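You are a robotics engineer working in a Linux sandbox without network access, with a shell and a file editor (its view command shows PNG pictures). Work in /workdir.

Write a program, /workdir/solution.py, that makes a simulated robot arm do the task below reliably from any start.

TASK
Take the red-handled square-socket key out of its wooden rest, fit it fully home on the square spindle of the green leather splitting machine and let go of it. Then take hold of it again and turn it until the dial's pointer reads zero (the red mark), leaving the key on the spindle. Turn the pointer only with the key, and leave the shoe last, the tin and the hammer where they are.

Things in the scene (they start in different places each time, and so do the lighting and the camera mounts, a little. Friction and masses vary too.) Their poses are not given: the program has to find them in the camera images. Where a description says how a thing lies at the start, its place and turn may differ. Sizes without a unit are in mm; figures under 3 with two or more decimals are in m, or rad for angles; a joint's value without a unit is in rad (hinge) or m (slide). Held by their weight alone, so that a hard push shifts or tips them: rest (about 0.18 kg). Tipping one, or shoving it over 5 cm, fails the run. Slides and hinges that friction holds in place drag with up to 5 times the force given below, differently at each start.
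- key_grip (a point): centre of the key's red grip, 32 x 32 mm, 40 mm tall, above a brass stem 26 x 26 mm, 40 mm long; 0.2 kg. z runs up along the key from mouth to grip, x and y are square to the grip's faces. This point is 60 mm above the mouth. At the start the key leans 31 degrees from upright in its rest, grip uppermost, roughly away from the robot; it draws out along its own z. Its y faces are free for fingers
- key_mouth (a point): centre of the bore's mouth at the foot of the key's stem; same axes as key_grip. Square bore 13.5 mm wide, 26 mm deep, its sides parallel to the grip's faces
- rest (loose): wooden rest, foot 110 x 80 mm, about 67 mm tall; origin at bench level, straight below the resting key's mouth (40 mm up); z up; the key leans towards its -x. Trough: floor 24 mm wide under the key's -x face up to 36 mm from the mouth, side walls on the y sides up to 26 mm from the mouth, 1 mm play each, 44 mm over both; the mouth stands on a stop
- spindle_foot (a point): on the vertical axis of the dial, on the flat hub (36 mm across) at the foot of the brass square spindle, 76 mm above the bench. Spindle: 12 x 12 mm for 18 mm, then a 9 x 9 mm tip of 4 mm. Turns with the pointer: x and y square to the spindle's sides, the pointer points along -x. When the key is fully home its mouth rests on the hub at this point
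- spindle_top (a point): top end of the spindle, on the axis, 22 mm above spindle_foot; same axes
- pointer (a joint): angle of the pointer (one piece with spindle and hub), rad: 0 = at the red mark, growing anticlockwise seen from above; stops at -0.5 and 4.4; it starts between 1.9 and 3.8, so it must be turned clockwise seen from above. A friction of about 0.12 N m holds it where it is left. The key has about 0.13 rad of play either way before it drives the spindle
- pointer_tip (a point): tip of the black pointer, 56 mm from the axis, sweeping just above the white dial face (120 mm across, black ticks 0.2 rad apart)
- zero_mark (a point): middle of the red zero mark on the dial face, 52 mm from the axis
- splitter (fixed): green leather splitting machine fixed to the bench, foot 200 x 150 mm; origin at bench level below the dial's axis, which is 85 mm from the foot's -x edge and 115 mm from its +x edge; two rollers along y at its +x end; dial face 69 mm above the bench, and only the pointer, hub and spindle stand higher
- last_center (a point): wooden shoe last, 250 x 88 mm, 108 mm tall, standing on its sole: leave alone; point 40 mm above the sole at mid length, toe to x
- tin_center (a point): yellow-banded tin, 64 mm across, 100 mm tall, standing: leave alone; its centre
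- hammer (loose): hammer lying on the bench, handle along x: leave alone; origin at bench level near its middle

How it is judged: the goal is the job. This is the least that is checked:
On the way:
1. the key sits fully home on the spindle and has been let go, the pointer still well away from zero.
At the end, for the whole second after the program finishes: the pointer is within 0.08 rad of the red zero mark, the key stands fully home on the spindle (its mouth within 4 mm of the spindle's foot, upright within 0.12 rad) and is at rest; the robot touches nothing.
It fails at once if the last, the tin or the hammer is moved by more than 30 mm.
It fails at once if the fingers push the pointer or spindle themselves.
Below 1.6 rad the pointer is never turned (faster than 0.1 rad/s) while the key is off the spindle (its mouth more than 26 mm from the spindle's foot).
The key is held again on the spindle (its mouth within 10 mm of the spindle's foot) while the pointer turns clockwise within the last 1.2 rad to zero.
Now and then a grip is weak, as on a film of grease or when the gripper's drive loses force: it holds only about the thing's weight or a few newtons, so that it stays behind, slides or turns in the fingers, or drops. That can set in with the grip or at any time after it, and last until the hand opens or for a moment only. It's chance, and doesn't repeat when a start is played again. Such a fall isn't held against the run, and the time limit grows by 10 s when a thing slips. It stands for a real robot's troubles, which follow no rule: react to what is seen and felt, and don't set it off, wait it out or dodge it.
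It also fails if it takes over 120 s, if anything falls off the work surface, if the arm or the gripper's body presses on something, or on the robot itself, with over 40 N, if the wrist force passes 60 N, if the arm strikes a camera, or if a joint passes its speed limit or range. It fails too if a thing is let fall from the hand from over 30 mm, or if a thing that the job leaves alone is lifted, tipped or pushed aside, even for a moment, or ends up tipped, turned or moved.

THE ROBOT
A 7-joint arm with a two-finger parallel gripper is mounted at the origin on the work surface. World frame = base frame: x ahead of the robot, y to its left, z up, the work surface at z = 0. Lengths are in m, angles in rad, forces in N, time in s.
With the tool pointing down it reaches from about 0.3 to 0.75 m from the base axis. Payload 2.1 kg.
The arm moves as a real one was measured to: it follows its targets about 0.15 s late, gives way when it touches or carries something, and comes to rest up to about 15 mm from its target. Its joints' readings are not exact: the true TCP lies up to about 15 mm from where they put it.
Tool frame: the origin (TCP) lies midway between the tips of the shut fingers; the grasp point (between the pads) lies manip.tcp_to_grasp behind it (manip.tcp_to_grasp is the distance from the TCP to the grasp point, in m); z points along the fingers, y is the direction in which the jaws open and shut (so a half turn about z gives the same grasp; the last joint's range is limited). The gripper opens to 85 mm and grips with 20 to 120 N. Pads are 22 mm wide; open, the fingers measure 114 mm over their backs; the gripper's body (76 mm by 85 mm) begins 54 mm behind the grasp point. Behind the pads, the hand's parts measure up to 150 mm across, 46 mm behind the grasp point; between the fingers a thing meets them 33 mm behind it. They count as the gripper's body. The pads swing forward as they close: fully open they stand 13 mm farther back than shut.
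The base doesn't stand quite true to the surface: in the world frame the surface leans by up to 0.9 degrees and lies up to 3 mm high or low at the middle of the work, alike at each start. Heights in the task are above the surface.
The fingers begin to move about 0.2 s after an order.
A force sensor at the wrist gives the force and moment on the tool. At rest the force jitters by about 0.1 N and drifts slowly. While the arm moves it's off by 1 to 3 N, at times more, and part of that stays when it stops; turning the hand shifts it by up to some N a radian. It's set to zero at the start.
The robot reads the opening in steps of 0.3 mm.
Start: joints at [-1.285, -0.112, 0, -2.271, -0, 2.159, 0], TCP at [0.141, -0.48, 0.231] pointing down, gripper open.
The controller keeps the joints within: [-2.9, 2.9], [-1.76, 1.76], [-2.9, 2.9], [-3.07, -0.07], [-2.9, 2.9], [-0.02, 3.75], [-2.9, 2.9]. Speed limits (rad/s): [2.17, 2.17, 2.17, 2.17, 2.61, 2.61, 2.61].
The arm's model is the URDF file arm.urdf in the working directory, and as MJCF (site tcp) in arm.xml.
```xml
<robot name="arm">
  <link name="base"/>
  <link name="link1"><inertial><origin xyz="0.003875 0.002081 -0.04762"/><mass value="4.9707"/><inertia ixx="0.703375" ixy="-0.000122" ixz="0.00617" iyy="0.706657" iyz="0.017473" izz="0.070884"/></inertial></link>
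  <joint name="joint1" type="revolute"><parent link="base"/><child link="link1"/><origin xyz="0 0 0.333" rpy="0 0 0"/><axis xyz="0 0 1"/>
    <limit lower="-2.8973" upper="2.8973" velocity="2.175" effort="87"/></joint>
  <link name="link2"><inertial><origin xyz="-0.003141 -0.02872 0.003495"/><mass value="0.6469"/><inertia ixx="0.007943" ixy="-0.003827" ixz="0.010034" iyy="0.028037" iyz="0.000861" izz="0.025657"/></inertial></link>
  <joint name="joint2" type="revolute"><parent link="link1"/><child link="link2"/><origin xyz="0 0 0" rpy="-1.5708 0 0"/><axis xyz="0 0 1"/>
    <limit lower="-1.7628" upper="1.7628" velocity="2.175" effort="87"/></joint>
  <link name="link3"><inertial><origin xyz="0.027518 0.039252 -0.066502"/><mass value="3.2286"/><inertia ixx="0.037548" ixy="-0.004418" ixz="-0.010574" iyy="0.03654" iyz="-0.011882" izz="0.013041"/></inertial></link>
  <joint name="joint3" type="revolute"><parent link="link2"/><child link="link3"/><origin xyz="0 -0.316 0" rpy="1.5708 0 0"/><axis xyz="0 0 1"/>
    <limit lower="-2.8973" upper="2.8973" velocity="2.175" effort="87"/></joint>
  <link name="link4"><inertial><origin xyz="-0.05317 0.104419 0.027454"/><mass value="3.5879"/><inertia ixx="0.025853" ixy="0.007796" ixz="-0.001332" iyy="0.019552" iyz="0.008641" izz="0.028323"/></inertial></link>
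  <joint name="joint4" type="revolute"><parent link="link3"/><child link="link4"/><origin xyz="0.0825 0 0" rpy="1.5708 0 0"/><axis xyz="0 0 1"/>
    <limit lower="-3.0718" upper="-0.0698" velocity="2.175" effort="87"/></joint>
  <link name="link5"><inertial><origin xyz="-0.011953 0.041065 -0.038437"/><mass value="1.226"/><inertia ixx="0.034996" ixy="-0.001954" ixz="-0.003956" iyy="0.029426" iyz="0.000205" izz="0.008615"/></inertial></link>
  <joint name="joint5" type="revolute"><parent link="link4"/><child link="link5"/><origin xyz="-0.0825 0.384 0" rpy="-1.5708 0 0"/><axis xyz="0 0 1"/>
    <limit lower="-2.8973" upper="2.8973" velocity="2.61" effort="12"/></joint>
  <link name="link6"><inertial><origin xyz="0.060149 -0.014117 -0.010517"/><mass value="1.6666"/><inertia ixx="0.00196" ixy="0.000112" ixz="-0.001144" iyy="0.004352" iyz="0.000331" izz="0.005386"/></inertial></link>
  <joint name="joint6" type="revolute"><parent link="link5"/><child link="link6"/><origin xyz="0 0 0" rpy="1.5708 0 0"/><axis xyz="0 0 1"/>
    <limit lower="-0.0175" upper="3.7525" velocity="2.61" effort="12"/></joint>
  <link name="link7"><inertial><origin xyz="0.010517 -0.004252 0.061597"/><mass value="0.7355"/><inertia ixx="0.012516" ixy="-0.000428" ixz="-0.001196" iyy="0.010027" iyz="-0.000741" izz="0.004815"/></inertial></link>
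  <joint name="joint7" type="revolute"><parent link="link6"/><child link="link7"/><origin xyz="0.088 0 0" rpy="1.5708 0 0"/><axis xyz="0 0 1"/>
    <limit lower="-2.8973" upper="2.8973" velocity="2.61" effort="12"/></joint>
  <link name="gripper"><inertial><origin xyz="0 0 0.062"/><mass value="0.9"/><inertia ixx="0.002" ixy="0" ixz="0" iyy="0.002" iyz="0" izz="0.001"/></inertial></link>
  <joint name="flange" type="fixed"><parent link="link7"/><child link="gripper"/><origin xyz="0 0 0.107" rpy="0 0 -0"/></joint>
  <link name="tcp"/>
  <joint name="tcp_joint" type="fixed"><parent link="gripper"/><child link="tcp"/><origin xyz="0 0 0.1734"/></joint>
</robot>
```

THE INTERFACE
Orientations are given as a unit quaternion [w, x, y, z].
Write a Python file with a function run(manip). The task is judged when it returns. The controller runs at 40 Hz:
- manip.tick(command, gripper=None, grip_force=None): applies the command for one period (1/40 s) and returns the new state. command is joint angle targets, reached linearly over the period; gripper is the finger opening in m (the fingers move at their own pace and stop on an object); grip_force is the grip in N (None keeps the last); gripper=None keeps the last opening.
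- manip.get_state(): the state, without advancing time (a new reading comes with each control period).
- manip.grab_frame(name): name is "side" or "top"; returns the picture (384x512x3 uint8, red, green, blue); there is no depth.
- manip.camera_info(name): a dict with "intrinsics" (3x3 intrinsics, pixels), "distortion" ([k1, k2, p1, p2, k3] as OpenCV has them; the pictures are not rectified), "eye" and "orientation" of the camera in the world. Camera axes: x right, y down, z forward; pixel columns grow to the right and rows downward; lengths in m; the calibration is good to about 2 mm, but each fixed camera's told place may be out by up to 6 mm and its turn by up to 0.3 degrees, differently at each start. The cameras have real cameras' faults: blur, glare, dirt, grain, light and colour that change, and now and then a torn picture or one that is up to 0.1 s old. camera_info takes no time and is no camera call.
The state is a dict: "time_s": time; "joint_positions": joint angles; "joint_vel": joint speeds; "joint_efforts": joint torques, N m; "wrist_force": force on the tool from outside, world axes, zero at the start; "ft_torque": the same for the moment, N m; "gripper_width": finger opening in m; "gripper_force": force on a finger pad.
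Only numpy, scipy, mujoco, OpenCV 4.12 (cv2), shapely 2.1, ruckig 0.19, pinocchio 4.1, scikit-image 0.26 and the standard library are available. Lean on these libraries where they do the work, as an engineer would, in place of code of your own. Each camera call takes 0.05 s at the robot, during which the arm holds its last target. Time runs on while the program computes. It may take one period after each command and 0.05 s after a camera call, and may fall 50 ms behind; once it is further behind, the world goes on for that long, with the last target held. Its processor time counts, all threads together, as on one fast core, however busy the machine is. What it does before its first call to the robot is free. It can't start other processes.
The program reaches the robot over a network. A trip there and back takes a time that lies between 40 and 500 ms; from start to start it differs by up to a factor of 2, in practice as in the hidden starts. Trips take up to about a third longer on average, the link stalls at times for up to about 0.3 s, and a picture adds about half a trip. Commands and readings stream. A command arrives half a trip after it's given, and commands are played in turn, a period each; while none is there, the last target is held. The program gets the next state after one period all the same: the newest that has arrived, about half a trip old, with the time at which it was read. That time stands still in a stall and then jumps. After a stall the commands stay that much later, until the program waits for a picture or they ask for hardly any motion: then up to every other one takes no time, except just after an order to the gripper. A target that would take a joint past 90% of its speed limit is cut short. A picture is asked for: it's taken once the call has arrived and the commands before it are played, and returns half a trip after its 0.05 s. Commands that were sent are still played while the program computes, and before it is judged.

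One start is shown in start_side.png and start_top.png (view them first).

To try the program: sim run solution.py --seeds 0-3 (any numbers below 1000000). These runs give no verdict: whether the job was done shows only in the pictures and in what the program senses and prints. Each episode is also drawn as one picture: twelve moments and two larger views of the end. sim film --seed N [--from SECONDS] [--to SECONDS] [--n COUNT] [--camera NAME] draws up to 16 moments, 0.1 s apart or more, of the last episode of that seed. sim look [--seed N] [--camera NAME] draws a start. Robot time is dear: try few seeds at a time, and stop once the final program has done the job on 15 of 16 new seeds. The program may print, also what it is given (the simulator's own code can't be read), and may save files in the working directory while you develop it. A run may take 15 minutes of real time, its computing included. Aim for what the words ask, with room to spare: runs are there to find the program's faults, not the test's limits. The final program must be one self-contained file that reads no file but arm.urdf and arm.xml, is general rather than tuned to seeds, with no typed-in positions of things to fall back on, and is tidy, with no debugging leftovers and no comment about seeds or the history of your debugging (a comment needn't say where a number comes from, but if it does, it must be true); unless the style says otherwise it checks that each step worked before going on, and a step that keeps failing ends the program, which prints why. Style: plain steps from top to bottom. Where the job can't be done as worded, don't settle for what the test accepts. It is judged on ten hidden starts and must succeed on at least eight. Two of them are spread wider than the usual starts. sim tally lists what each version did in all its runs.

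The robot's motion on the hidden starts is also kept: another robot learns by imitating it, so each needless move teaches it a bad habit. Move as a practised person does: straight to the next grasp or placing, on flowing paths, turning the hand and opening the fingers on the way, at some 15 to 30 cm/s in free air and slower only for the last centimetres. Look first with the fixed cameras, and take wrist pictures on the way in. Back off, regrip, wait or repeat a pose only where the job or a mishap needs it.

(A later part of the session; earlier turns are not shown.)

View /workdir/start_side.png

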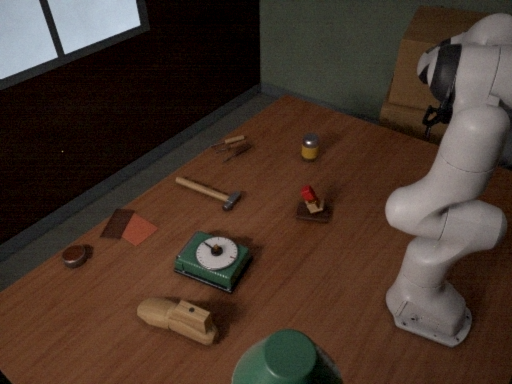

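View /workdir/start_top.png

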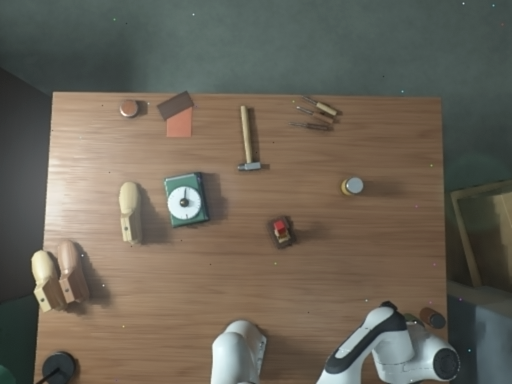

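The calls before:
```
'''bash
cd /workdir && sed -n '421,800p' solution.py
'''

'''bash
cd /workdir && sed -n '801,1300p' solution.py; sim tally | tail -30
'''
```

```text
    return Key(grip, rot_z(found[:, 2].mean()) @ rot_y(-REST_LEAN), True, cameras, pictures)


def locate_fallen_key(cameras, pictures, earlier, rough):
    """The key in any attitude: lying, standing or propped against something."""
    patches = [Patch(*view, rough, 0.08, before) for *view, before in zip(cameras, pictures, earlier)]

    def pose(x, K):
        return rough + x[:3], Rotation.from_rotvec(x[3:]).as_matrix() @ K

    def model(x, K, eye):
        grip, K = pose(x, K)
        return key_model(grip - GRIP_FROM_MOUTH * K[:, 2], K, eye)

    def misfit(x, K):
        return sum(p.misfit(model(x, K, p.camera.eye)) for p in patches)

    attitudes = [rot_z(yaw) @ rot_y(-lean) for lean in np.radians([0, 45, 90, 125, 180])
                 for yaw in np.arange(0, 2 * np.pi if 0 < lean < np.pi else QUARTER, 0.26)]
    likely = sorted(attitudes, key=lambda K: misfit(np.zeros(6), K))[:4]
    fits = [(fit(patches, lambda x, eye: model(x, K, eye), np.zeros(6), [0.008] * 3 + [0.1] * 3)[0], K)
            for K in likely]
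    x, K = min(fits, key=lambda found: misfit(*found))
    grip, K = pose(x, K)
    if grip[2] < 0.027 and abs(K[2, 2]) < 0.25:     # flat on the bench
        grip, K = np.r_[grip[:2], 0.016], rot_z(np.arctan2(-K[1, 2], -K[0, 2])) @ rot_y(-QUARTER)
    return Key(grip, K, False, cameras, pictures)


@dataclass
class Hand:
    """The hand as the joint readings have it when a picture is taken."""
    p: np.ndarray
    R: np.ndarray
    width: float
    balls: np.ndarray


def across_ray(camera, point):
    return np.linalg.svd((point - camera.eye)[None])[2][1:]


def locate_hand(camera, picture, earlier, hand):
    """Where one camera sees the grasp point of the open hand."""
    expected = hand.p
    across = across_ray(camera, expected)
    patch = Patch(camera, picture, expected - 0.02 * hand.R[:, 2], 0.09, earlier, hand.balls)

    def model(x, eye):
        return [sum(hand_model(expected + x @ across, hand.R, hand.width, eye), [])]

    offsets = np.mgrid[-2:3, -2:3].reshape(2, -1).T * 0.009
    guess = min(offsets, key=lambda x: patch.misfit(model(x, camera.eye)))
    x, error = fit([patch], model, guess, [0.01] * 2)
    if patch.misfit(model(x, camera.eye)) > 0.85 * patch.misfit([]):
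        raise Mishap("the hand is not to be seen")
    # The distance along the ray is not seen; the joint readings tell the height better than the rest.
    ray, trust = expected - camera.eye, np.array([1, 1, 8])
    return expected + x @ across - ray * (ray * trust @ (x @ across)) / (ray * trust @ ray)


def locate_held_key(cameras, pictures, earlier, hand, grip, K, reach, rise):
    """The grip's centre, the key's rotation and the hand's grasp point, given what is expected.

    The pads leave the key free only to slide and to swing about the jaws' axis. The unknowns are
    its offset (3), its swing, and how much the reach from the grip to the grasp point differs along
    its x and z; rise says how much higher the key is per unit of those last two.
    """
    def pose(x):
        turn = K @ rot_y(x[3])
        centre = grip + x[:3] + (x[4:] @ rise) * UP
        return centre, turn, centre + K @ (reach + [x[4], 0, x[5]])

    def model(x, eye):
        centre, turn, grasp = pose(x)
        far, near = hand_model(grasp, hand.R, hand.width, eye)
        return [far] + key_model(centre - GRIP_FROM_MOUTH * turn[:, 2], turn, eye) + [near]

    def misfit(x, patch):
        return patch.misfit(model(x, patch.camera.eye))

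    def stem_is_brass(x):
        """Tells the stem from a shadow on the dial."""
        centre, turn, _ = pose(x)
        points = centre - np.outer(np.linspace(0.04, 0.056, 5), turn[:, 2])
        colour = np.median(cameras[0].sample(pictures[0], points[None])[0], axis=0) + 1
        return colour[2] < 0.7 * colour[0]

    # First the side camera alone, which tells all but the distance along its ray.
    balls = hand.balls + np.r_[grip - hand.p, 0.003]
    side = Patch(cameras[0], pictures[0], grip - 0.015 * K[:, 2], 0.066, earlier[0], balls)
    offsets = np.mgrid[-2:3, -2:3].reshape(2, -1).T * 0.007 @ across_ray(side.camera, grip)
    x = min(np.pad(offsets, ((0, 0), (0, 3))), key=lambda x: misfit(x, side))
    x = fit([side], model, x, [0.006, 0.006, 0.006, 0.021, 0.005, 0.005], rounds=3)[0]

    # The key may have slipped in the fingers.
    slips = [x + np.r_[K @ [dx, 0, dz] + np.dot([dx, dz], rise) * UP, swing, -dx, -dz] for swing in np.arange(-0.8, 0.81, 0.2)
             for dx, dz in [(0, 0), (0, -0.012), (0, 0.012), (-0.012, 0), (0.012, 0)]]
    slip = min(filter(stem_is_brass, slips), key=lambda x: misfit(x, side), default=x)
    if not np.allclose(slip, x):
        slip = fit([side], model, slip, [0.006, 0.006, 0.006, 0.1, 0.005, 0.005], rounds=5)[0]
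    slipped = misfit(slip, side) < 0.85 * misfit(x, side)
    x = slip if slipped else x * [1, 1, 1, 0, 1, 1]

    # The key's height, known from where it was gripped, and the top camera settle the rest.
    ray = np.r_[unit(grip - side.camera.eye), 0, 0, 0]
    x -= ray * (x[2] - 0.001) / ray[2]
    patches = [side]
    if len(pictures) > 1:
        with suppress(Mishap):
            patches.append(Patch(cameras[1], pictures[1], pose(x)[0] + 0.015 * K[:, 2], 0.042, earlier[1], balls))
    height, swing = (0.004, 0.1) if slipped else (0.0007, 0.021)
    x, _ = fit(patches, model, x, [0.004, 0.004, height, swing, 0.004, 0.004], rounds=5)
    if misfit(x, side) > 0.85 * side.misfit([]):
        raise Mishap("the key is not to be seen in the hand")
    return pose(x)


def read_pointer(dial, picture, hand, expected):
    """The pointer's heading from the side camera, and how far from home the key is seen."""
    camera = dial.cameras[0]
    evidence = pointer_evidence(camera, picture, dial.foot[:2])
    offsets = wrap(HEADINGS - expected)
    best = np.argmax(evidence * np.where(abs(offsets) < 0.4, 1, 0.4))
    patch = Patch(camera, picture, dial.foot - 0.007 * UP, 0.069, None, hand.balls)
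    K, across = rot_z(heading(hand.R)), across_ray(camera, dial.foot)
    far, near = hand_model(hand.p, hand.R, hand.width, camera.eye)

    def model(x, eye):
        key = key_model(dial.foot + x[1:] @ across, K, eye)
        return dial_model(dial.foot[:2], dial.zero + dial.skew, x[0]) + [far] + key + [near]

    guess = min((np.r_[expected + offsets[best], across @ UP * lift] for lift in np.arange(0, 0.025, 0.006)),
                key=lambda x: patch.misfit(model(x, camera.eye)))
    x, error = fit([patch], model, guess, [0.1, 0.004, 0.004])
    if evidence[best] < 0.02 or error[0] > 0.06 or abs(x[0] - guess[0]) > 0.1:
        raise Mishap("the pointer cannot be read")
    return x[0] - dial.skew, np.linalg.norm(x[1:])


# ---------------------------------------------------------------- the arm

DT = 1 / 40
Q_LOW = np.array([-2.9, -1.76, -2.9, -3.07, -2.9, -0.02, -2.9])
Q_HIGH = np.array([2.9, 1.76, 2.9, -0.07, 2.9, 3.75, 2.9])
JOINT_SPEED = np.array([1.0, 1.0, 1.0, 1.0, 1.4, 1.4, 1.5])
# The arm is soft: springs and dampers at the joints and at the flange, against dry friction.
JOINT_SPRING = np.diag([40.0, 30, 50, 25, 35, 25, 10])
JOINT_DAMPER = np.diag([4.0, 6, 5, 5, 3, 2, 1])
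FLANGE_SPRING = np.diag([750.0, 750, 750, 15, 15, 15])
FLANGE_DAMPER = np.diag([37.0, 37, 37, 2, 2, 2])
JOINT_FRICTION = np.array([0.8, 1.15, 0.85, 0.92, 0.68, 0.92, 0.48])
SAG_WEIGHT = 2.8          # N at the hand that the arm does not hold up by itself
FLANGE_TO_TCP = 0.1734


class Arm:
    """Kinematics of the grasp point, and a servo that makes the soft arm follow a reference."""

    def __init__(self, manip):
        self.model = mujoco.MjModel.from_xml_path("arm.xml")
        self.data = mujoco.MjData(self.model)
        self.manip = manip
        self.state = manip.get_state()
        self.q = np.array(self.state["joint_positions"])    # the reference
        self.sent = deque([self.q] * 24, maxlen=24)
        self.forces = deque([self.state["wrist_force"]] * 8, maxlen=8)
        self.speed = np.zeros(7)
        self.trim = np.zeros(7)         # integral of the tracking error
        self.drag = np.zeros(7)         # which way each joint's friction is being overcome, -1..1
        self.load = 0.0                 # weight carried, N
        self.fingers = {}

    def pose(self, q):
        """Position and rotation of the grasp point."""
        self.data.qpos[:] = q
        mujoco.mj_kinematics(self.model, self.data)
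        R = self.data.site_xmat[0].reshape(3, 3).copy()
        return self.data.site_xpos[0] - self.manip.tcp_to_grasp * R[:, 2], R

    def jacobian(self, point):
        """Jacobian of a point on the hand, in the posture last given to pose()."""
        J = np.zeros((6, 7))
        mujoco.mj_comPos(self.model, self.data)
        mujoco.mj_jac(self.model, self.data, J[:3], J[3:], point, self.model.site_bodyid[0])
        return J

    def solve(self, p, R, q=None):
        """Joint angles near q that put the grasp point at (p, R), with joint 3 left as it is."""
        q = np.array(self.q if q is None else q)
        for _ in range(40):
            at, turn = self.pose(q)
            error = np.r_[p - at, Rotation.from_matrix(R @ turn.T).as_rotvec()]
            if abs(error).max() < 2e-5:
                return q
            J = self.jacobian(at)
            J[:, 2] = 0
            dq = J.T @ np.linalg.solve(J @ J.T + 1e-5 * np.eye(6), error)
            q = np.clip(q + dq / max(1, abs(dq).max() / 0.4), Q_LOW + 0.06, Q_HIGH - 0.06)
        raise OutOfReach(f"the arm cannot reach {np.round(p, 3)}")

    def measured(self):
        return self.pose(self.state["joint_positions"])

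    def balls(self, q):
        """Centres and radii of the balls that cover the arm."""
        self.pose(q)
        links, local = ARM_BALLS[:, 0], ARM_BALLS[:, 1:] / 1000
        centres = self.data.xpos[links] + np.einsum("nij,nj->ni", self.data.xmat[links].reshape(-1, 3, 3), local[:, :3])
        return np.c_[centres, local[:, 3]]

    def look(self, *names):
        """Pictures from the named cameras, and where the hand is in them."""
        pictures = [np.float32(self.manip.grab_frame(name)) for name in names]
        self.state = self.manip.get_state()
        self.sent.extend([self.q] * 10 * len(names))
        return pictures, Hand(*self.measured(), min(self.width(), 0.085), self.balls(self.state["joint_positions"]))

    def width(self):
        return self.state["gripper_width"]

    def force(self, ticks=4):
        return np.mean(list(self.forces)[-ticks:], axis=0)

    def step(self, q, push=None):
        """One period along the reference. With a push (N) the hand leans on what it touches."""
        speed = (q - self.q) / DT
        p, R = self.pose(q)
        J = self.jacobian(p)
        flange = self.jacobian(p - (FLANGE_TO_TCP - self.manip.tcp_to_grasp) * R[:, 2])
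        spring = JOINT_SPRING + flange.T @ FLANGE_SPRING @ flange
        damper = JOINT_DAMPER + flange.T @ FLANGE_DAMPER @ flange
        inertia = np.zeros(7)
        mujoco.mj_crb(self.model, self.data)
        mujoco.mj_mulM(self.model, self.data, inertia, np.clip((speed - self.speed) / DT, -4, 4))
        nudge = np.zeros(7)
        if push is None:
            # Readings are late by a varying time: compare with the nearest recent reference.
            errors = np.array(self.sent)[:-7] - self.state["joint_positions"]
            error = errors[np.argmin(np.linalg.norm(errors @ J[:3].T, axis=1))]
            calm = np.exp(-(np.linalg.norm(self.sent[-1] - self.sent[0]) / 0.1) ** 2)
            nudge = 1.5 * DT * calm * np.clip(error, -0.02, 0.02)
            self.trim = np.clip(self.trim + nudge, -0.04, 0.04)
        self.drag = np.clip(self.drag + np.clip((q - self.q + nudge) / 4e-4, -0.35, 0.35), -1, 1)
        force = (SAG_WEIGHT + self.load) * UP + (0 if push is None else push)
        torque = JOINT_FRICTION * self.drag + damper @ speed + inertia + J[:3].T @ force
        target = q + self.trim + np.linalg.solve(spring, torque)
        self.state = self.manip.tick(np.clip(target, Q_LOW + 0.02, Q_HIGH - 0.02), **self.fingers)
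        self.q, self.speed, self.fingers = q, speed, {}
        self.sent.append(q)
        self.forces.append(self.state["wrist_force"])

    def hold(self, seconds, push=None, until=None):
        for _ in range(round(seconds / DT)):
            self.step(self.q, push)
            if until and until():
                return

    def path(self, legs, blend=0.5, pace=1.0):
        """References that flow through (joint angles, hand speed) legs, rounded over blend seconds."""
        points, times = [self.q], [0.0]
        for q, speed in legs:
            way = [self.pose(points[-1] + u * (q - points[-1]))[0] for u in np.linspace(0, 1, 6)]
            length = np.linalg.norm(np.diff(way, axis=0), axis=1).sum()
            times.append(times[-1] + max(length / speed, (abs(q - points[-1]) / JOINT_SPEED).max() / pace, DT))
            points.append(q)
        half = round(blend / DT / 2)
        t = np.arange(-2 * half + 1, times[-1] / DT + 2 * half) * DT
        return np.transpose([np.convolve(np.interp(t, times, joint), np.hanning(2 * half + 1) / half, "valid")
                             for joint in np.transpose(points)])

    def move(self, *legs, blend=0.5, pace=1.0, stop=None, push=None):
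        """Follow the legs. Returns True if stop() cut the move short."""
        for q in self.path(legs, blend, pace):
            self.step(q, push)
            if stop and stop():
                return True
        return False


# ---------------------------------------------------------------- the steps

FAST, NEAR, SLOW = 0.28, 0.10, 0.016        # hand speeds, m/s
YIELD = np.zeros(3)                         # a push of nothing: the hand gives way to what it touches
SETTLE = 0.2                                # s for the arm to come to rest before a picture
OPEN, READY, NARROW = 0.085, 0.068, 0.054   # finger openings: to turn about the key, to pick it, if it fell
GRIP_FORCE = 80
GRIP_GIVE = 0.22                            # rad per N m by which the pointer trails the wrist
GRASP_FROM_MOUTH = 0.062
HOVER = 0.022                               # of the key's mouth over the spindle, for the look
CLUTTER_HEIGHT = 0.115                      # the last and the tin stay below this
TOLERANCE = 0.03                            # of the pointer, rad


@dataclass
class Hold:
    """How the key sits in the hand, in the tool frame."""
    mouth: np.ndarray
    K: np.ndarray
    shift: np.ndarray       # where the cameras see the hand, less where the joint readings put it
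    rise: np.ndarray        # see locate_held_key

    def hand_pose(self, mouth, K):
        R = K @ self.K.T
        return mouth - R @ self.mouth, R

    def key_pose(self, p, R):
        return p + R @ self.mouth, R @ self.K

    def reach(self):
        """From the grip's centre to the grasp point, in the key's frame."""
        return -self.K.T @ self.mouth - GRIP_FROM_MOUTH * UP


def attempt(step, *arguments):
    """Try a step up to three times."""
    for _ in range(2):
        try:
            return step(*arguments)
        except Mishap as why:
            print(f"{step.__name__} again: {why}")
    return step(*arguments)


def holds_key(arm):
    return 0.024 < arm.width() < 0.036


def holds_firmly(arm):
    return holds_key(arm) and arm.state["gripper_force"] > 0.6 * GRIP_FORCE


def grip(arm):
    """Close the fingers; open them again unless they hold the key firmly."""
    arm.fingers = dict(gripper=0.0, grip_force=GRIP_FORCE)
    arm.hold(2.0, YIELD, until=lambda: arm.width() < 0.05)
    closing = arm.state["time_s"]
    arm.hold(1.0, YIELD, until=lambda: holds_firmly(arm) or arm.state["time_s"] > closing + 0.5)
    if not holds_firmly(arm):
        width = arm.width()
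        release(arm)
        raise Mishap(f"no firm grip, with the fingers {1000 * width:.0f} mm apart")


def release(arm):
    wide = min(max(arm.width(), 0.036) + 0.006, 0.08)
    arm.fingers = dict(gripper=OPEN)
    arm.hold(2.0, YIELD, until=lambda: arm.width() > wide)
    arm.load = 0.0
    if arm.width() <= wide:
        raise Mishap("the fingers do not open")


def lift(arm, height):
    p, R = arm.pose(arm.q)
    arm.move((arm.solve(p + height * UP, R), 0.18))


def posture(arm, p, R, elbow=0.0):
    """Joint angles for a pose, found afresh from an elbow-up posture."""
    bearing = np.arctan2(p[1], p[0])
    wrist = np.clip(wrap(bearing - np.arctan2(R[0, 1], -R[1, 1])), -2.7, 2.7)
    return arm.solve(p, R, [bearing - elbow, 0.3, elbow, -2.0, 0.0, 2.3, wrist])


def survey(arm):
    """Find the dial, its pointer and the key, with the arm still out of the way."""
    cameras = [Camera(arm.manip.camera_info(name)) for name in ("side", "top")]
    pictures, _ = arm.look("side", "top")
    dial = locate_dial(cameras, pictures)
    rough = find_grip(dial.cameras, pictures, [RESTING_GRIP_HEIGHT])
    return dial, locate_resting_key(dial.cameras, pictures, rough)


def clearance(points, dial, rest):
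    """The least distance from the points to the bench, the machine and the key's rest."""
    machine, stand = (dial.foot * [1, 1, 0], dial.zero + np.pi), (rest.grip * [1, 1, 0], heading(rest.K))
    blocks = [(machine, (-85, -75, 0), (115, 75, 67)), (machine, (-57, -57, 0), (57, 57, 77)),
              (machine, (-10, -10, 0), (10, 10, 100)),
              (stand, (-32, -40, 0), (78, 40, 12)), (stand, (0, -22, 0), (55, 22, 67))]
```

```text
    gaps = [points[:, 2].min() + 0.002]
    for (origin, yaw), low, high in blocks:
        local = 1000 * (points - origin) @ rot_z(yaw)
        gaps.append(np.maximum(low - local, local - high).max(axis=1).min() / 1000)
    return min(gaps)


def plan_grasp(arm, key, dial, rest):
    """The hand comes at the grip aslant: it reaches further, and hides less of the key over the spindle.

    A fallen key may be taken by either pair of faces, and a little shy of its centre to clear the bench.
    """
    options = []
    for quarter, slant, flip, shy in product([0] if key.resting else range(4), np.radians([40, 55, 68, 80]),
                                              [0, np.pi], [0] if key.resting else [0, 0.005, 0.01]):
        K = key.K @ rot_z(quarter * QUARTER)
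        R = K @ rot_y(slant + np.pi) @ rot_z(flip)
        p = key.grip + (GRASP_FROM_MOUTH - GRIP_FROM_MOUTH) * K[:, 2] - shy * R[:, 2]
        tilt = np.arccos(np.clip(-R[2, 2], -1, 1))
        if tilt > 0.75:
            continue
        above = p - 0.055 * R[:, 2]
        try:
            q = posture(arm, p, R)
            way_in = [arm.solve(at, R, q) for at in (np.r_[above[:2], max(above[2] + 0.03, 0.17)], above)]
        except OutOfReach:
            continue
        stretched = max(way_in[0][3] + 0.9, 0)
        cost = 3 * stretched + slant + 0.5 * tilt + 40 * shy + 0.15 * abs(q[6]) + 0.3 * (flip > 0) + 2 * abs(R[2, 1])
        if not key.resting:
            faces = np.concatenate([solid for width in (0.032, NARROW) for half in hand_model(p, R, width, p)
                                    for solid in half])
            gap = clearance(np.vstack([faces.reshape(-1, 3), faces.mean(axis=1)]), dial, rest)
            if gap < 0.001:
                continue
            cost += 100 * max(0.005 - gap, 0)
        options.append((cost, K, p, R, way_in))
    if not options:
        raise OutOfReach("the key lies where the fingers cannot get at it")
    return min(options, key=lambda option: option[0])[1:]


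def measure_shift(arm, key):
    (picture,), hand = arm.look("side")
    return locate_hand(key.cameras[0], picture, key.pictures[0], hand) - hand.p


def pick_key(arm, key, dial, rest):
    """Go over the key, see where the hand really is, go down and grip."""
    K, p, R, way_in = plan_grasp(arm, key, dial, rest)
    arm.fingers = dict(gripper=READY if key.resting else NARROW)
    arm.move(*[(q, FAST) for q in way_in])
    arm.hold(SETTLE)
    shift = attempt(measure_shift, arm, key)
    free = arm.force()
    lined_up, there = arm.solve(p - shift - 0.035 * R[:, 2], R), arm.solve(p - shift, R)
    if arm.move((lined_up, NEAR), (there, 0.08 if key.resting else 0.04),
                blend=0.35, stop=lambda: np.linalg.norm(arm.force() - free) > 8):
        raise Mishap("the fingers met something on the way to the key")
    attempt(grip, arm)
    arm.load = KEY_WEIGHT
    mouth = key.grip - GRIP_FROM_MOUTH * K[:, 2] - shift
    shift_at_dial = shift - BENCH_SLOPE * (dial.foot[1] - key.grip[1]) * UP
    return Hold(R.T @ (mouth - arm.measured()[0]) * [1, 0, 1], R.T @ K, shift_at_dial, K[2, ::2] - [0, 1])


def line_of_sight(balls, point, eye):
    """How far the arm stays from a camera's ray to a point."""
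    return (np.linalg.norm(np.cross(balls[:, :3] - point, unit(eye - point)), axis=1) - balls[:, 3]).min()


def plan_fit(arm, hold, dial):
    """Of the four ways the key fits, the one that is near, leaves the cameras a view and the wrist room."""
    mouth = dial.foot + (SPINDLE_LENGTH + HOVER) * UP - hold.shift
    turn = dial.pointer - dial.zero + KEY_PLAY
    options = []
    for quarter, elbow in product(range(4), [-0.5, 0.0, 0.5]):
        K = rot_z(dial.pointer + quarter * QUARTER)
        try:
            q = posture(arm, *hold.hand_pose(mouth, K), elbow)
            over, home = (arm.solve(*hold.hand_pose(mouth + height * UP, K), q) for height in (0.02, -0.06))
        except OutOfReach:
            continue
        balls = arm.balls(q)
        side = line_of_sight(balls, mouth + 0.04 * UP, dial.cameras[0].eye)
        top = line_of_sight(balls, mouth + 0.08 * UP, dial.cameras[1].eye)
        low = max(CLUTTER_HEIGHT + 0.06 - (balls[:, 2] - balls[:, 3]).min(), 0)
        cramped = sum(np.maximum(0.3 - np.minimum(a - Q_LOW, Q_HIGH - a), 0).sum() for a in (q, home))
        singular = max(0.5 - abs(q[5] - np.pi), 0) + max(over[3] + 1.1, 0)
        cost = (100 * max(0.06 - side, 0) + 50 * np.clip(0.03 - top, 0, 0.04) + 200 * low + 4 * cramped + 6 * singular
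                + 0.6 * abs(elbow) + 0.4 * np.linalg.norm(q - arm.q) + 0.8 * max(q[6] + turn - 2.6, 0))
        options.append((cost, K, over, q))
    if not options:
        raise OutOfReach("the spindle is out of reach")
    return min(options, key=lambda option: option[0])[1:]


def carry_key(arm, hold, dial):
    """Draw the key out and bring it upright over the spindle. Returns its rotation there."""
    K, q_over, q = plan_fit(arm, hold, dial)
    p, R = arm.pose(arm.q)
    axis = hold.key_pose(p, R)[1][:, 2]
    out = p + 0.04 * unit(axis[2] * axis + 0.5 * UP)
    q_clear = arm.solve(np.r_[out[:2], max(out[2], CLUTTER_HEIGHT + 0.07)], R)
    q_midway = (q_clear + q_over) / 2
    midway, midway_R = arm.pose(q_midway)
    with suppress(OutOfReach):      # keep the path from sagging or bulging
        q_midway = arm.solve(np.r_[midway[:2], arm.pose(q_over)[0][2]], midway_R, q_midway)
    if arm.move((arm.solve(out, R), NEAR), (q_clear, 0.2), (q_midway, FAST), (q_over, FAST), (q, 0.15),
                stop=lambda: not holds_key(arm)):
        raise Mishap("the key slipped out of the fingers")
    return K


def aim(arm, hold, dial):
    """Measure the key in the hand against the spindle."""
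    pictures, hand = arm.look("side", "top")
    mouth, K = hold.key_pose(hand.p + hold.shift, hand.R)
    centre, K, grasp = locate_held_key(dial.cameras, pictures, dial.pictures, hand,
                                       mouth + GRIP_FROM_MOUTH * K[:, 2], K, hold.reach(), hold.rise)
    mouth = centre - GRIP_FROM_MOUTH * K[:, 2]
    return Hold(hand.R.T @ (mouth - grasp), hand.R.T @ K, grasp - hand.p, np.array([0, -1]))


def has_slipped(before, after):
    swing = Rotation.from_matrix(after.K.T @ before.K).magnitude()
    return swing > 0.15 or np.linalg.norm(after.reach() - before.reach()) > 0.015


def regrip_on_dial(arm, hold, dial, K):
    """Stand the key on the dial's face, opposite the pointer, and take a fresh grip on it."""
    spot = dial.foot - 0.042 * rot_z(dial.pointer)[:, 0] + (DIAL_HEIGHT - HUB_HEIGHT) * UP - hold.shift
    arm.move(*[(arm.solve(*hold.hand_pose(spot + height * UP, K)), NEAR) for height in (0.05, 0.014)], pace=0.5)
    free = arm.force()
    arm.move((arm.solve(*hold.hand_pose(spot - 0.006 * UP, K)), SLOW), blend=0.3,
             stop=lambda: (arm.force(2) - free)[2] > 1.6)
    release(arm)
    R = K @ rot_y(np.radians(40) + np.pi)
    R = max(R, R @ rot_z(np.pi), key=lambda R: R[:, 1] @ arm.pose(arm.q)[1][:, 1])
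    swing_about_grip(arm, arm.solve(spot + GRASP_FROM_MOUTH * UP, R))
    attempt(grip, arm)
    arm.load = KEY_WEIGHT
    return Hold(-GRASP_FROM_MOUTH * R[2], R.T @ K, hold.shift, np.zeros(2))


def push_home(arm, hold, dial, K):
    """Lower the key on to the spindle, stir it gently if it catches, and press it home."""
    def joints(mouth):
        return arm.solve(*hold.hand_pose(mouth, K))

    def mouth():
        return hold.key_pose(*arm.measured())[0]

    def pressing():
        return (arm.force(2) - free)[2]

    def stir():
        """A spiral that swells and shrinks; the bore's walls steer its centre towards the spindle's axis."""
        centre, lap = hold.key_pose(*arm.pose(arm.q))[0], deque(maxlen=27)
        inside = top[2] - 0.011
        for tick in range(300):
            if mouth()[2] < inside:
                return
            if not holds_firmly(arm):
                raise Mishap("the grip gave way")
            if tick == 20:
                inside = max(inside, mouth()[2] - 0.006)    # further than from the tip to the shoulder
            t = tick * DT
            lap.append(mouth()[:2])
            centre[2] += 0.15 * (mouth()[2] - centre[2])
            if len(lap) == lap.maxlen:
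                centre[:2] += DT * ((np.max(lap, 0) + np.min(lap, 0)) / 2 - centre[:2])
            radius = (0.0036 + 0.0003 * t) * (1 - abs(1 - 2 * (t / 3.1 % 1)))
            outwards, onwards, _ = rot_z(2 * np.pi * tick / lap.maxlen).T
            arm.step(joints(centre + radius * outwards), push=min(t / 0.3, 1) * onwards - 3.5 * UP)
        raise Mishap("the key does not go on the spindle")

    foot = dial.foot - hold.shift
    top = foot + SPINDLE_LENGTH * UP
    free = arm.force(8)
    arm.move((joints(top + 0.012 * UP), 0.04), (joints(top - 0.008 * UP), SLOW), (joints(foot), 0.02), blend=0.3,
             stop=lambda: pressing() > 2 and mouth()[2] < top[2] + 0.005)
    for _ in range(2):
        stir()
        caught = arm.move((joints(np.r_[mouth()[:2], foot[2] - 0.004]), 0.03), blend=0.3, push=-3.5 * UP,
                          stop=lambda: pressing() > 9 and mouth()[2] > top[2] - 0.011)
        if not caught:
            arm.hold(SETTLE, push=-3.5 * UP)
            return
    raise Mishap("the key jams on the spindle")


def check_home(arm, hold, dial):
    """See that the key is home. Returns the spindle's foot as the joint readings have it."""
    pictures, hand = arm.look("side")
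    K = hold.key_pose(hand.p, hand.R)[1]
    centre, K, grasp = locate_held_key(dial.cameras, pictures, dial.pictures, hand,
                                       dial.foot + GRIP_FROM_MOUTH * K[:, 2], K, hold.reach(), np.zeros(2))
    miss = across_ray(dial.cameras[0], dial.foot) @ (centre - GRIP_FROM_MOUTH * K[:, 2] - dial.foot)
    if np.linalg.norm(miss) > 0.006 or K[2, 2] < np.cos(0.2):
        raise Mishap("the key is not home")
    return hand.p + centre - grasp - GRIP_FROM_MOUTH * UP


def fit_key(arm, hold, dial):
    """Bring the held key home on the spindle. Returns the spindle's foot as the joint readings have it."""
    K = carry_key(arm, hold, dial)
    for _ in range(4):
        arm.hold(SETTLE)
        before, hold = hold, attempt(aim, arm, hold, dial)
        if has_slipped(before, hold) or not holds_firmly(arm):
            print("the key is loose in the fingers: taking a fresh grip")
            hold = regrip_on_dial(arm, hold, dial, K)
        else:
            try:
                push_home(arm, hold, dial, K)
                return check_home(arm, hold, dial)
            except Mishap as why:
                print(f"fitting again: {why}")
        hover = dial.foot + (SPINDLE_LENGTH + HOVER) * UP - hold.shift
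        mouth = hold.key_pose(*arm.measured())[0]
        arm.move(*[(arm.solve(*hold.hand_pose(np.r_[xy[:2], hover[2]], K)), 0.08) for xy in (mouth, hover)])
        if not holds_key(arm):
            raise Mishap("the key slipped out of the fingers")
    raise Mishap("the key keeps missing the spindle")


def swing_about_grip(arm, q):
    """Go to q with the grasp point on a straight line, so that the open fingers stay clear of the key."""
    start, end = arm.pose(arm.q)[0], arm.pose(q)[0]
    legs = []
    for u in np.linspace(0, 1, 7)[1:]:
        between = arm.q + u * (q - arm.q)
        legs.append((arm.solve(start + u * (end - start), arm.pose(between)[1], between), NEAR))
    arm.move(*legs, pace=0.8)


def find_key_again(arm, dial, rest):
    """Take the empty hand out of the cameras' way and see where the key has got to."""
    arm.load, arm.fingers = 0.0, dict(gripper=NARROW)
    p, R = arm.pose(arm.q)
    bearing = np.clip(np.arctan2(p[1], p[0]) - 0.6, -1.2, -0.6)
    aside = posture(arm, rot_z(bearing) @ [0.38, 0, 0.28], rot_z(bearing) @ rot_y(np.pi) @ rot_z(np.pi))
    arm.move((arm.solve(np.r_[p[:2], max(p[2], 0.21)], R), 0.15), (aside, FAST))
    arm.hold(SETTLE)
    pictures, _ = arm.look("side", "top")
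    rough = find_grip(dial.cameras, pictures, np.arange(0.012, 0.17, 0.008))
    if np.linalg.norm(rough - rest.grip) < 0.022:
        return locate_resting_key(dial.cameras, pictures, rough)
    return locate_fallen_key(dial.cameras, pictures, dial.pictures, rough)


def seat_key(arm, dial, rest):
    """Get the key home on the spindle and let go of it. Returns the spindle's foot."""
    key = rest
    for tries_left in (3, 2, 1, 0):
        try:
            foot = fit_key(arm, pick_key(arm, key, dial, rest), dial)
            release(arm)
            return foot
        except Mishap as why:
            if isinstance(why, OutOfReach) or holds_key(arm) or not tries_left:
                raise
            print(f"looking for the key again: {why}")
            key = attempt(find_key_again, arm, dial, rest)


def take_hold_upright(arm, foot, key_heading, turn):
    """Swing the open hand upright about the grip, with room in the wrist for the turn, and close it."""
    options = []
    for quarter in range(4):
        R = rot_z(key_heading + quarter * QUARTER) @ rot_y(np.pi)
        try:
            q = posture(arm, foot + GRASP_FROM_MOUTH * UP, R, arm.q[2])
        except OutOfReach:
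            continue
        options.append((20 * max(abs(q[6] - turn) - 2.6, 0) + abs(q[6] - arm.q[6]), q))
    if not options:
        raise OutOfReach("the key is out of reach from above")
    swing_about_grip(arm, min(options, key=lambda option: option[0])[1])
    attempt(grip, arm)


def look_at_pointer(arm, dial, foot, expected):
    """The pointer's heading, and how far from home the key is seen."""
    (picture,), hand = arm.look("side")
    hand.p += dial.foot - foot
    return read_pointer(dial, picture, hand, expected)


def turn_key(arm, angle):
    """Turn the hand anticlockwise by an angle, and further by what the grip gives under the load.

    Returns how much of the angle is left if the key twists in the fingers or the wrist runs out of room.
    """
    goal, free, unloaded, give = arm.q[6] - angle, arm.force(), arm.state["ft_torque"][2], 0.0
    q = np.r_[arm.q[:6], np.clip(goal, -2.68, 2.68)]
    for reference in arm.path([(q, NEAR)], pace=0.85):
        give += 0.06 * (GRIP_GIVE * np.clip(arm.state["ft_torque"][2] - unloaded, -0.7, 0.7) - give)
        arm.step(np.r_[reference[:6], np.clip(reference[6] + give, -2.82, 2.82)], push=-2 * UP)
        if not holds_key(arm) or np.linalg.norm(arm.force() - free) > 30:
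            return arm.state["joint_positions"][6] - give - goal
    arm.hold(SETTLE, push=-2 * UP)
    return q[6] - goal


def turn_to_zero(arm, dial, foot, pointer):
    """Take hold of the key, turn it until the pointer is seen at the red mark, and let go."""
    holding = False
    for _ in range(8):
        stroke = dial.zero - pointer
        sense = np.sign(stroke)
        if not holding:
            take_hold_upright(arm, foot, pointer, stroke + sense * KEY_PLAY)
            holding, driving = True, 0
        left = turn_key(arm, 1.008 * stroke + (sense - driving) * KEY_PLAY)
        driving = sense
        if sense * left > 0.5:
            pointer = dial.zero - sense * min(abs(left), abs(stroke))
        else:
            pointer, _ = attempt(look_at_pointer, arm, dial, foot, dial.zero - left)
        if abs(pointer - dial.zero) < TOLERANCE:
            release(arm)
            return pointer
        if left or not holds_firmly(arm):
            print("the turn stopped short: taking a fresh grip")
            release(arm)
            holding = False
    raise Mishap("the pointer will not come to zero")


def run(manip):
    arm = Arm(manip)
    try:
        dial, key = attempt(survey, arm)
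        foot = seat_key(arm, dial, key)
        pointer = dial.pointer
        for _ in range(2):
            pointer = turn_to_zero(arm, dial, foot, pointer)
            lift(arm, 0.07)
            pointer, from_home = attempt(look_at_pointer, arm, dial, foot, pointer)
            if abs(pointer - dial.zero) < 1.7 * TOLERANCE and from_home < 0.006:
                print(f"Done: the key is on the spindle and the pointer reads {pointer - dial.zero:+.3f} rad.")
                return
        raise Mishap("the key or the pointer did not stay where it was left")
    except Mishap as why:
        print(f"Giving up: {why}.")
versions 1-3: 14 runs
version 4, dev/t.py: 2 runs, on seeds 1-2; peak wrist force 8 N, highest fall 0 mm, largest shift of a thing to be left alone 3 mm
version 5, dev/t.py: 4 runs, on seeds 2-5; peak wrist force 14 N, highest fall 0 mm, largest shift of a thing to be left alone 2 mm
version 6, dev/t.py: 6 runs, on seeds 6-11; peak wrist force 14 N, highest fall 0 mm, largest shift of a thing to be left alone 4 mm
version 7, dev/t.py: 6 runs, on seeds 0,8,10-13; peak wrist force 20 N, highest fall 0 mm, largest shift of a thing to be left alone 2 mm
version 8, dev/i_stay.py: 1 runs, on seeds 14; peak wrist force 11 N, highest fall 0 mm, largest shift of a thing to be left alone 10 mm
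version 9, dev/i_turn.py: 1 runs, on seeds 15; peak wrist force 10 N, highest fall 0 mm, largest shift of a thing to be left alone 3 mm
version 10, dev/i_swing.py: 1 runs, on seeds 16; peak wrist force 11 N, highest fall 0 mm, largest shift of a thing to be left alone 11 mm
version 11, dev/i_drop.py: 1 runs, on seeds 17; peak wrist force 5 N, highest fall 81 mm, largest shift of a thing to be left alone 15 mm
version 12, dev/i_drop.py: 3 runs, on seeds 5,8,13; peak wrist force 19 N, highest fall 108 mm, largest shift of a thing to be left alone 6 mm
version 13, dev/i_drop2.py: 1 runs, on seeds 9; peak wrist force 15 N, highest fall 31 mm, largest shift of a thing to be left alone 1 mm
version 14, dev/grab.py: 40 runs, on seeds 100-139; peak wrist force 0 N, highest fall 0 mm, largest shift of a thing to be left alone 0 mm
version 15, dev/t.py: 6 runs, on seeds 20-25; peak wrist force 13 N, highest fall 0 mm, largest shift of a thing to be left alone 12 mm
The program as it stands hasn't run.
```

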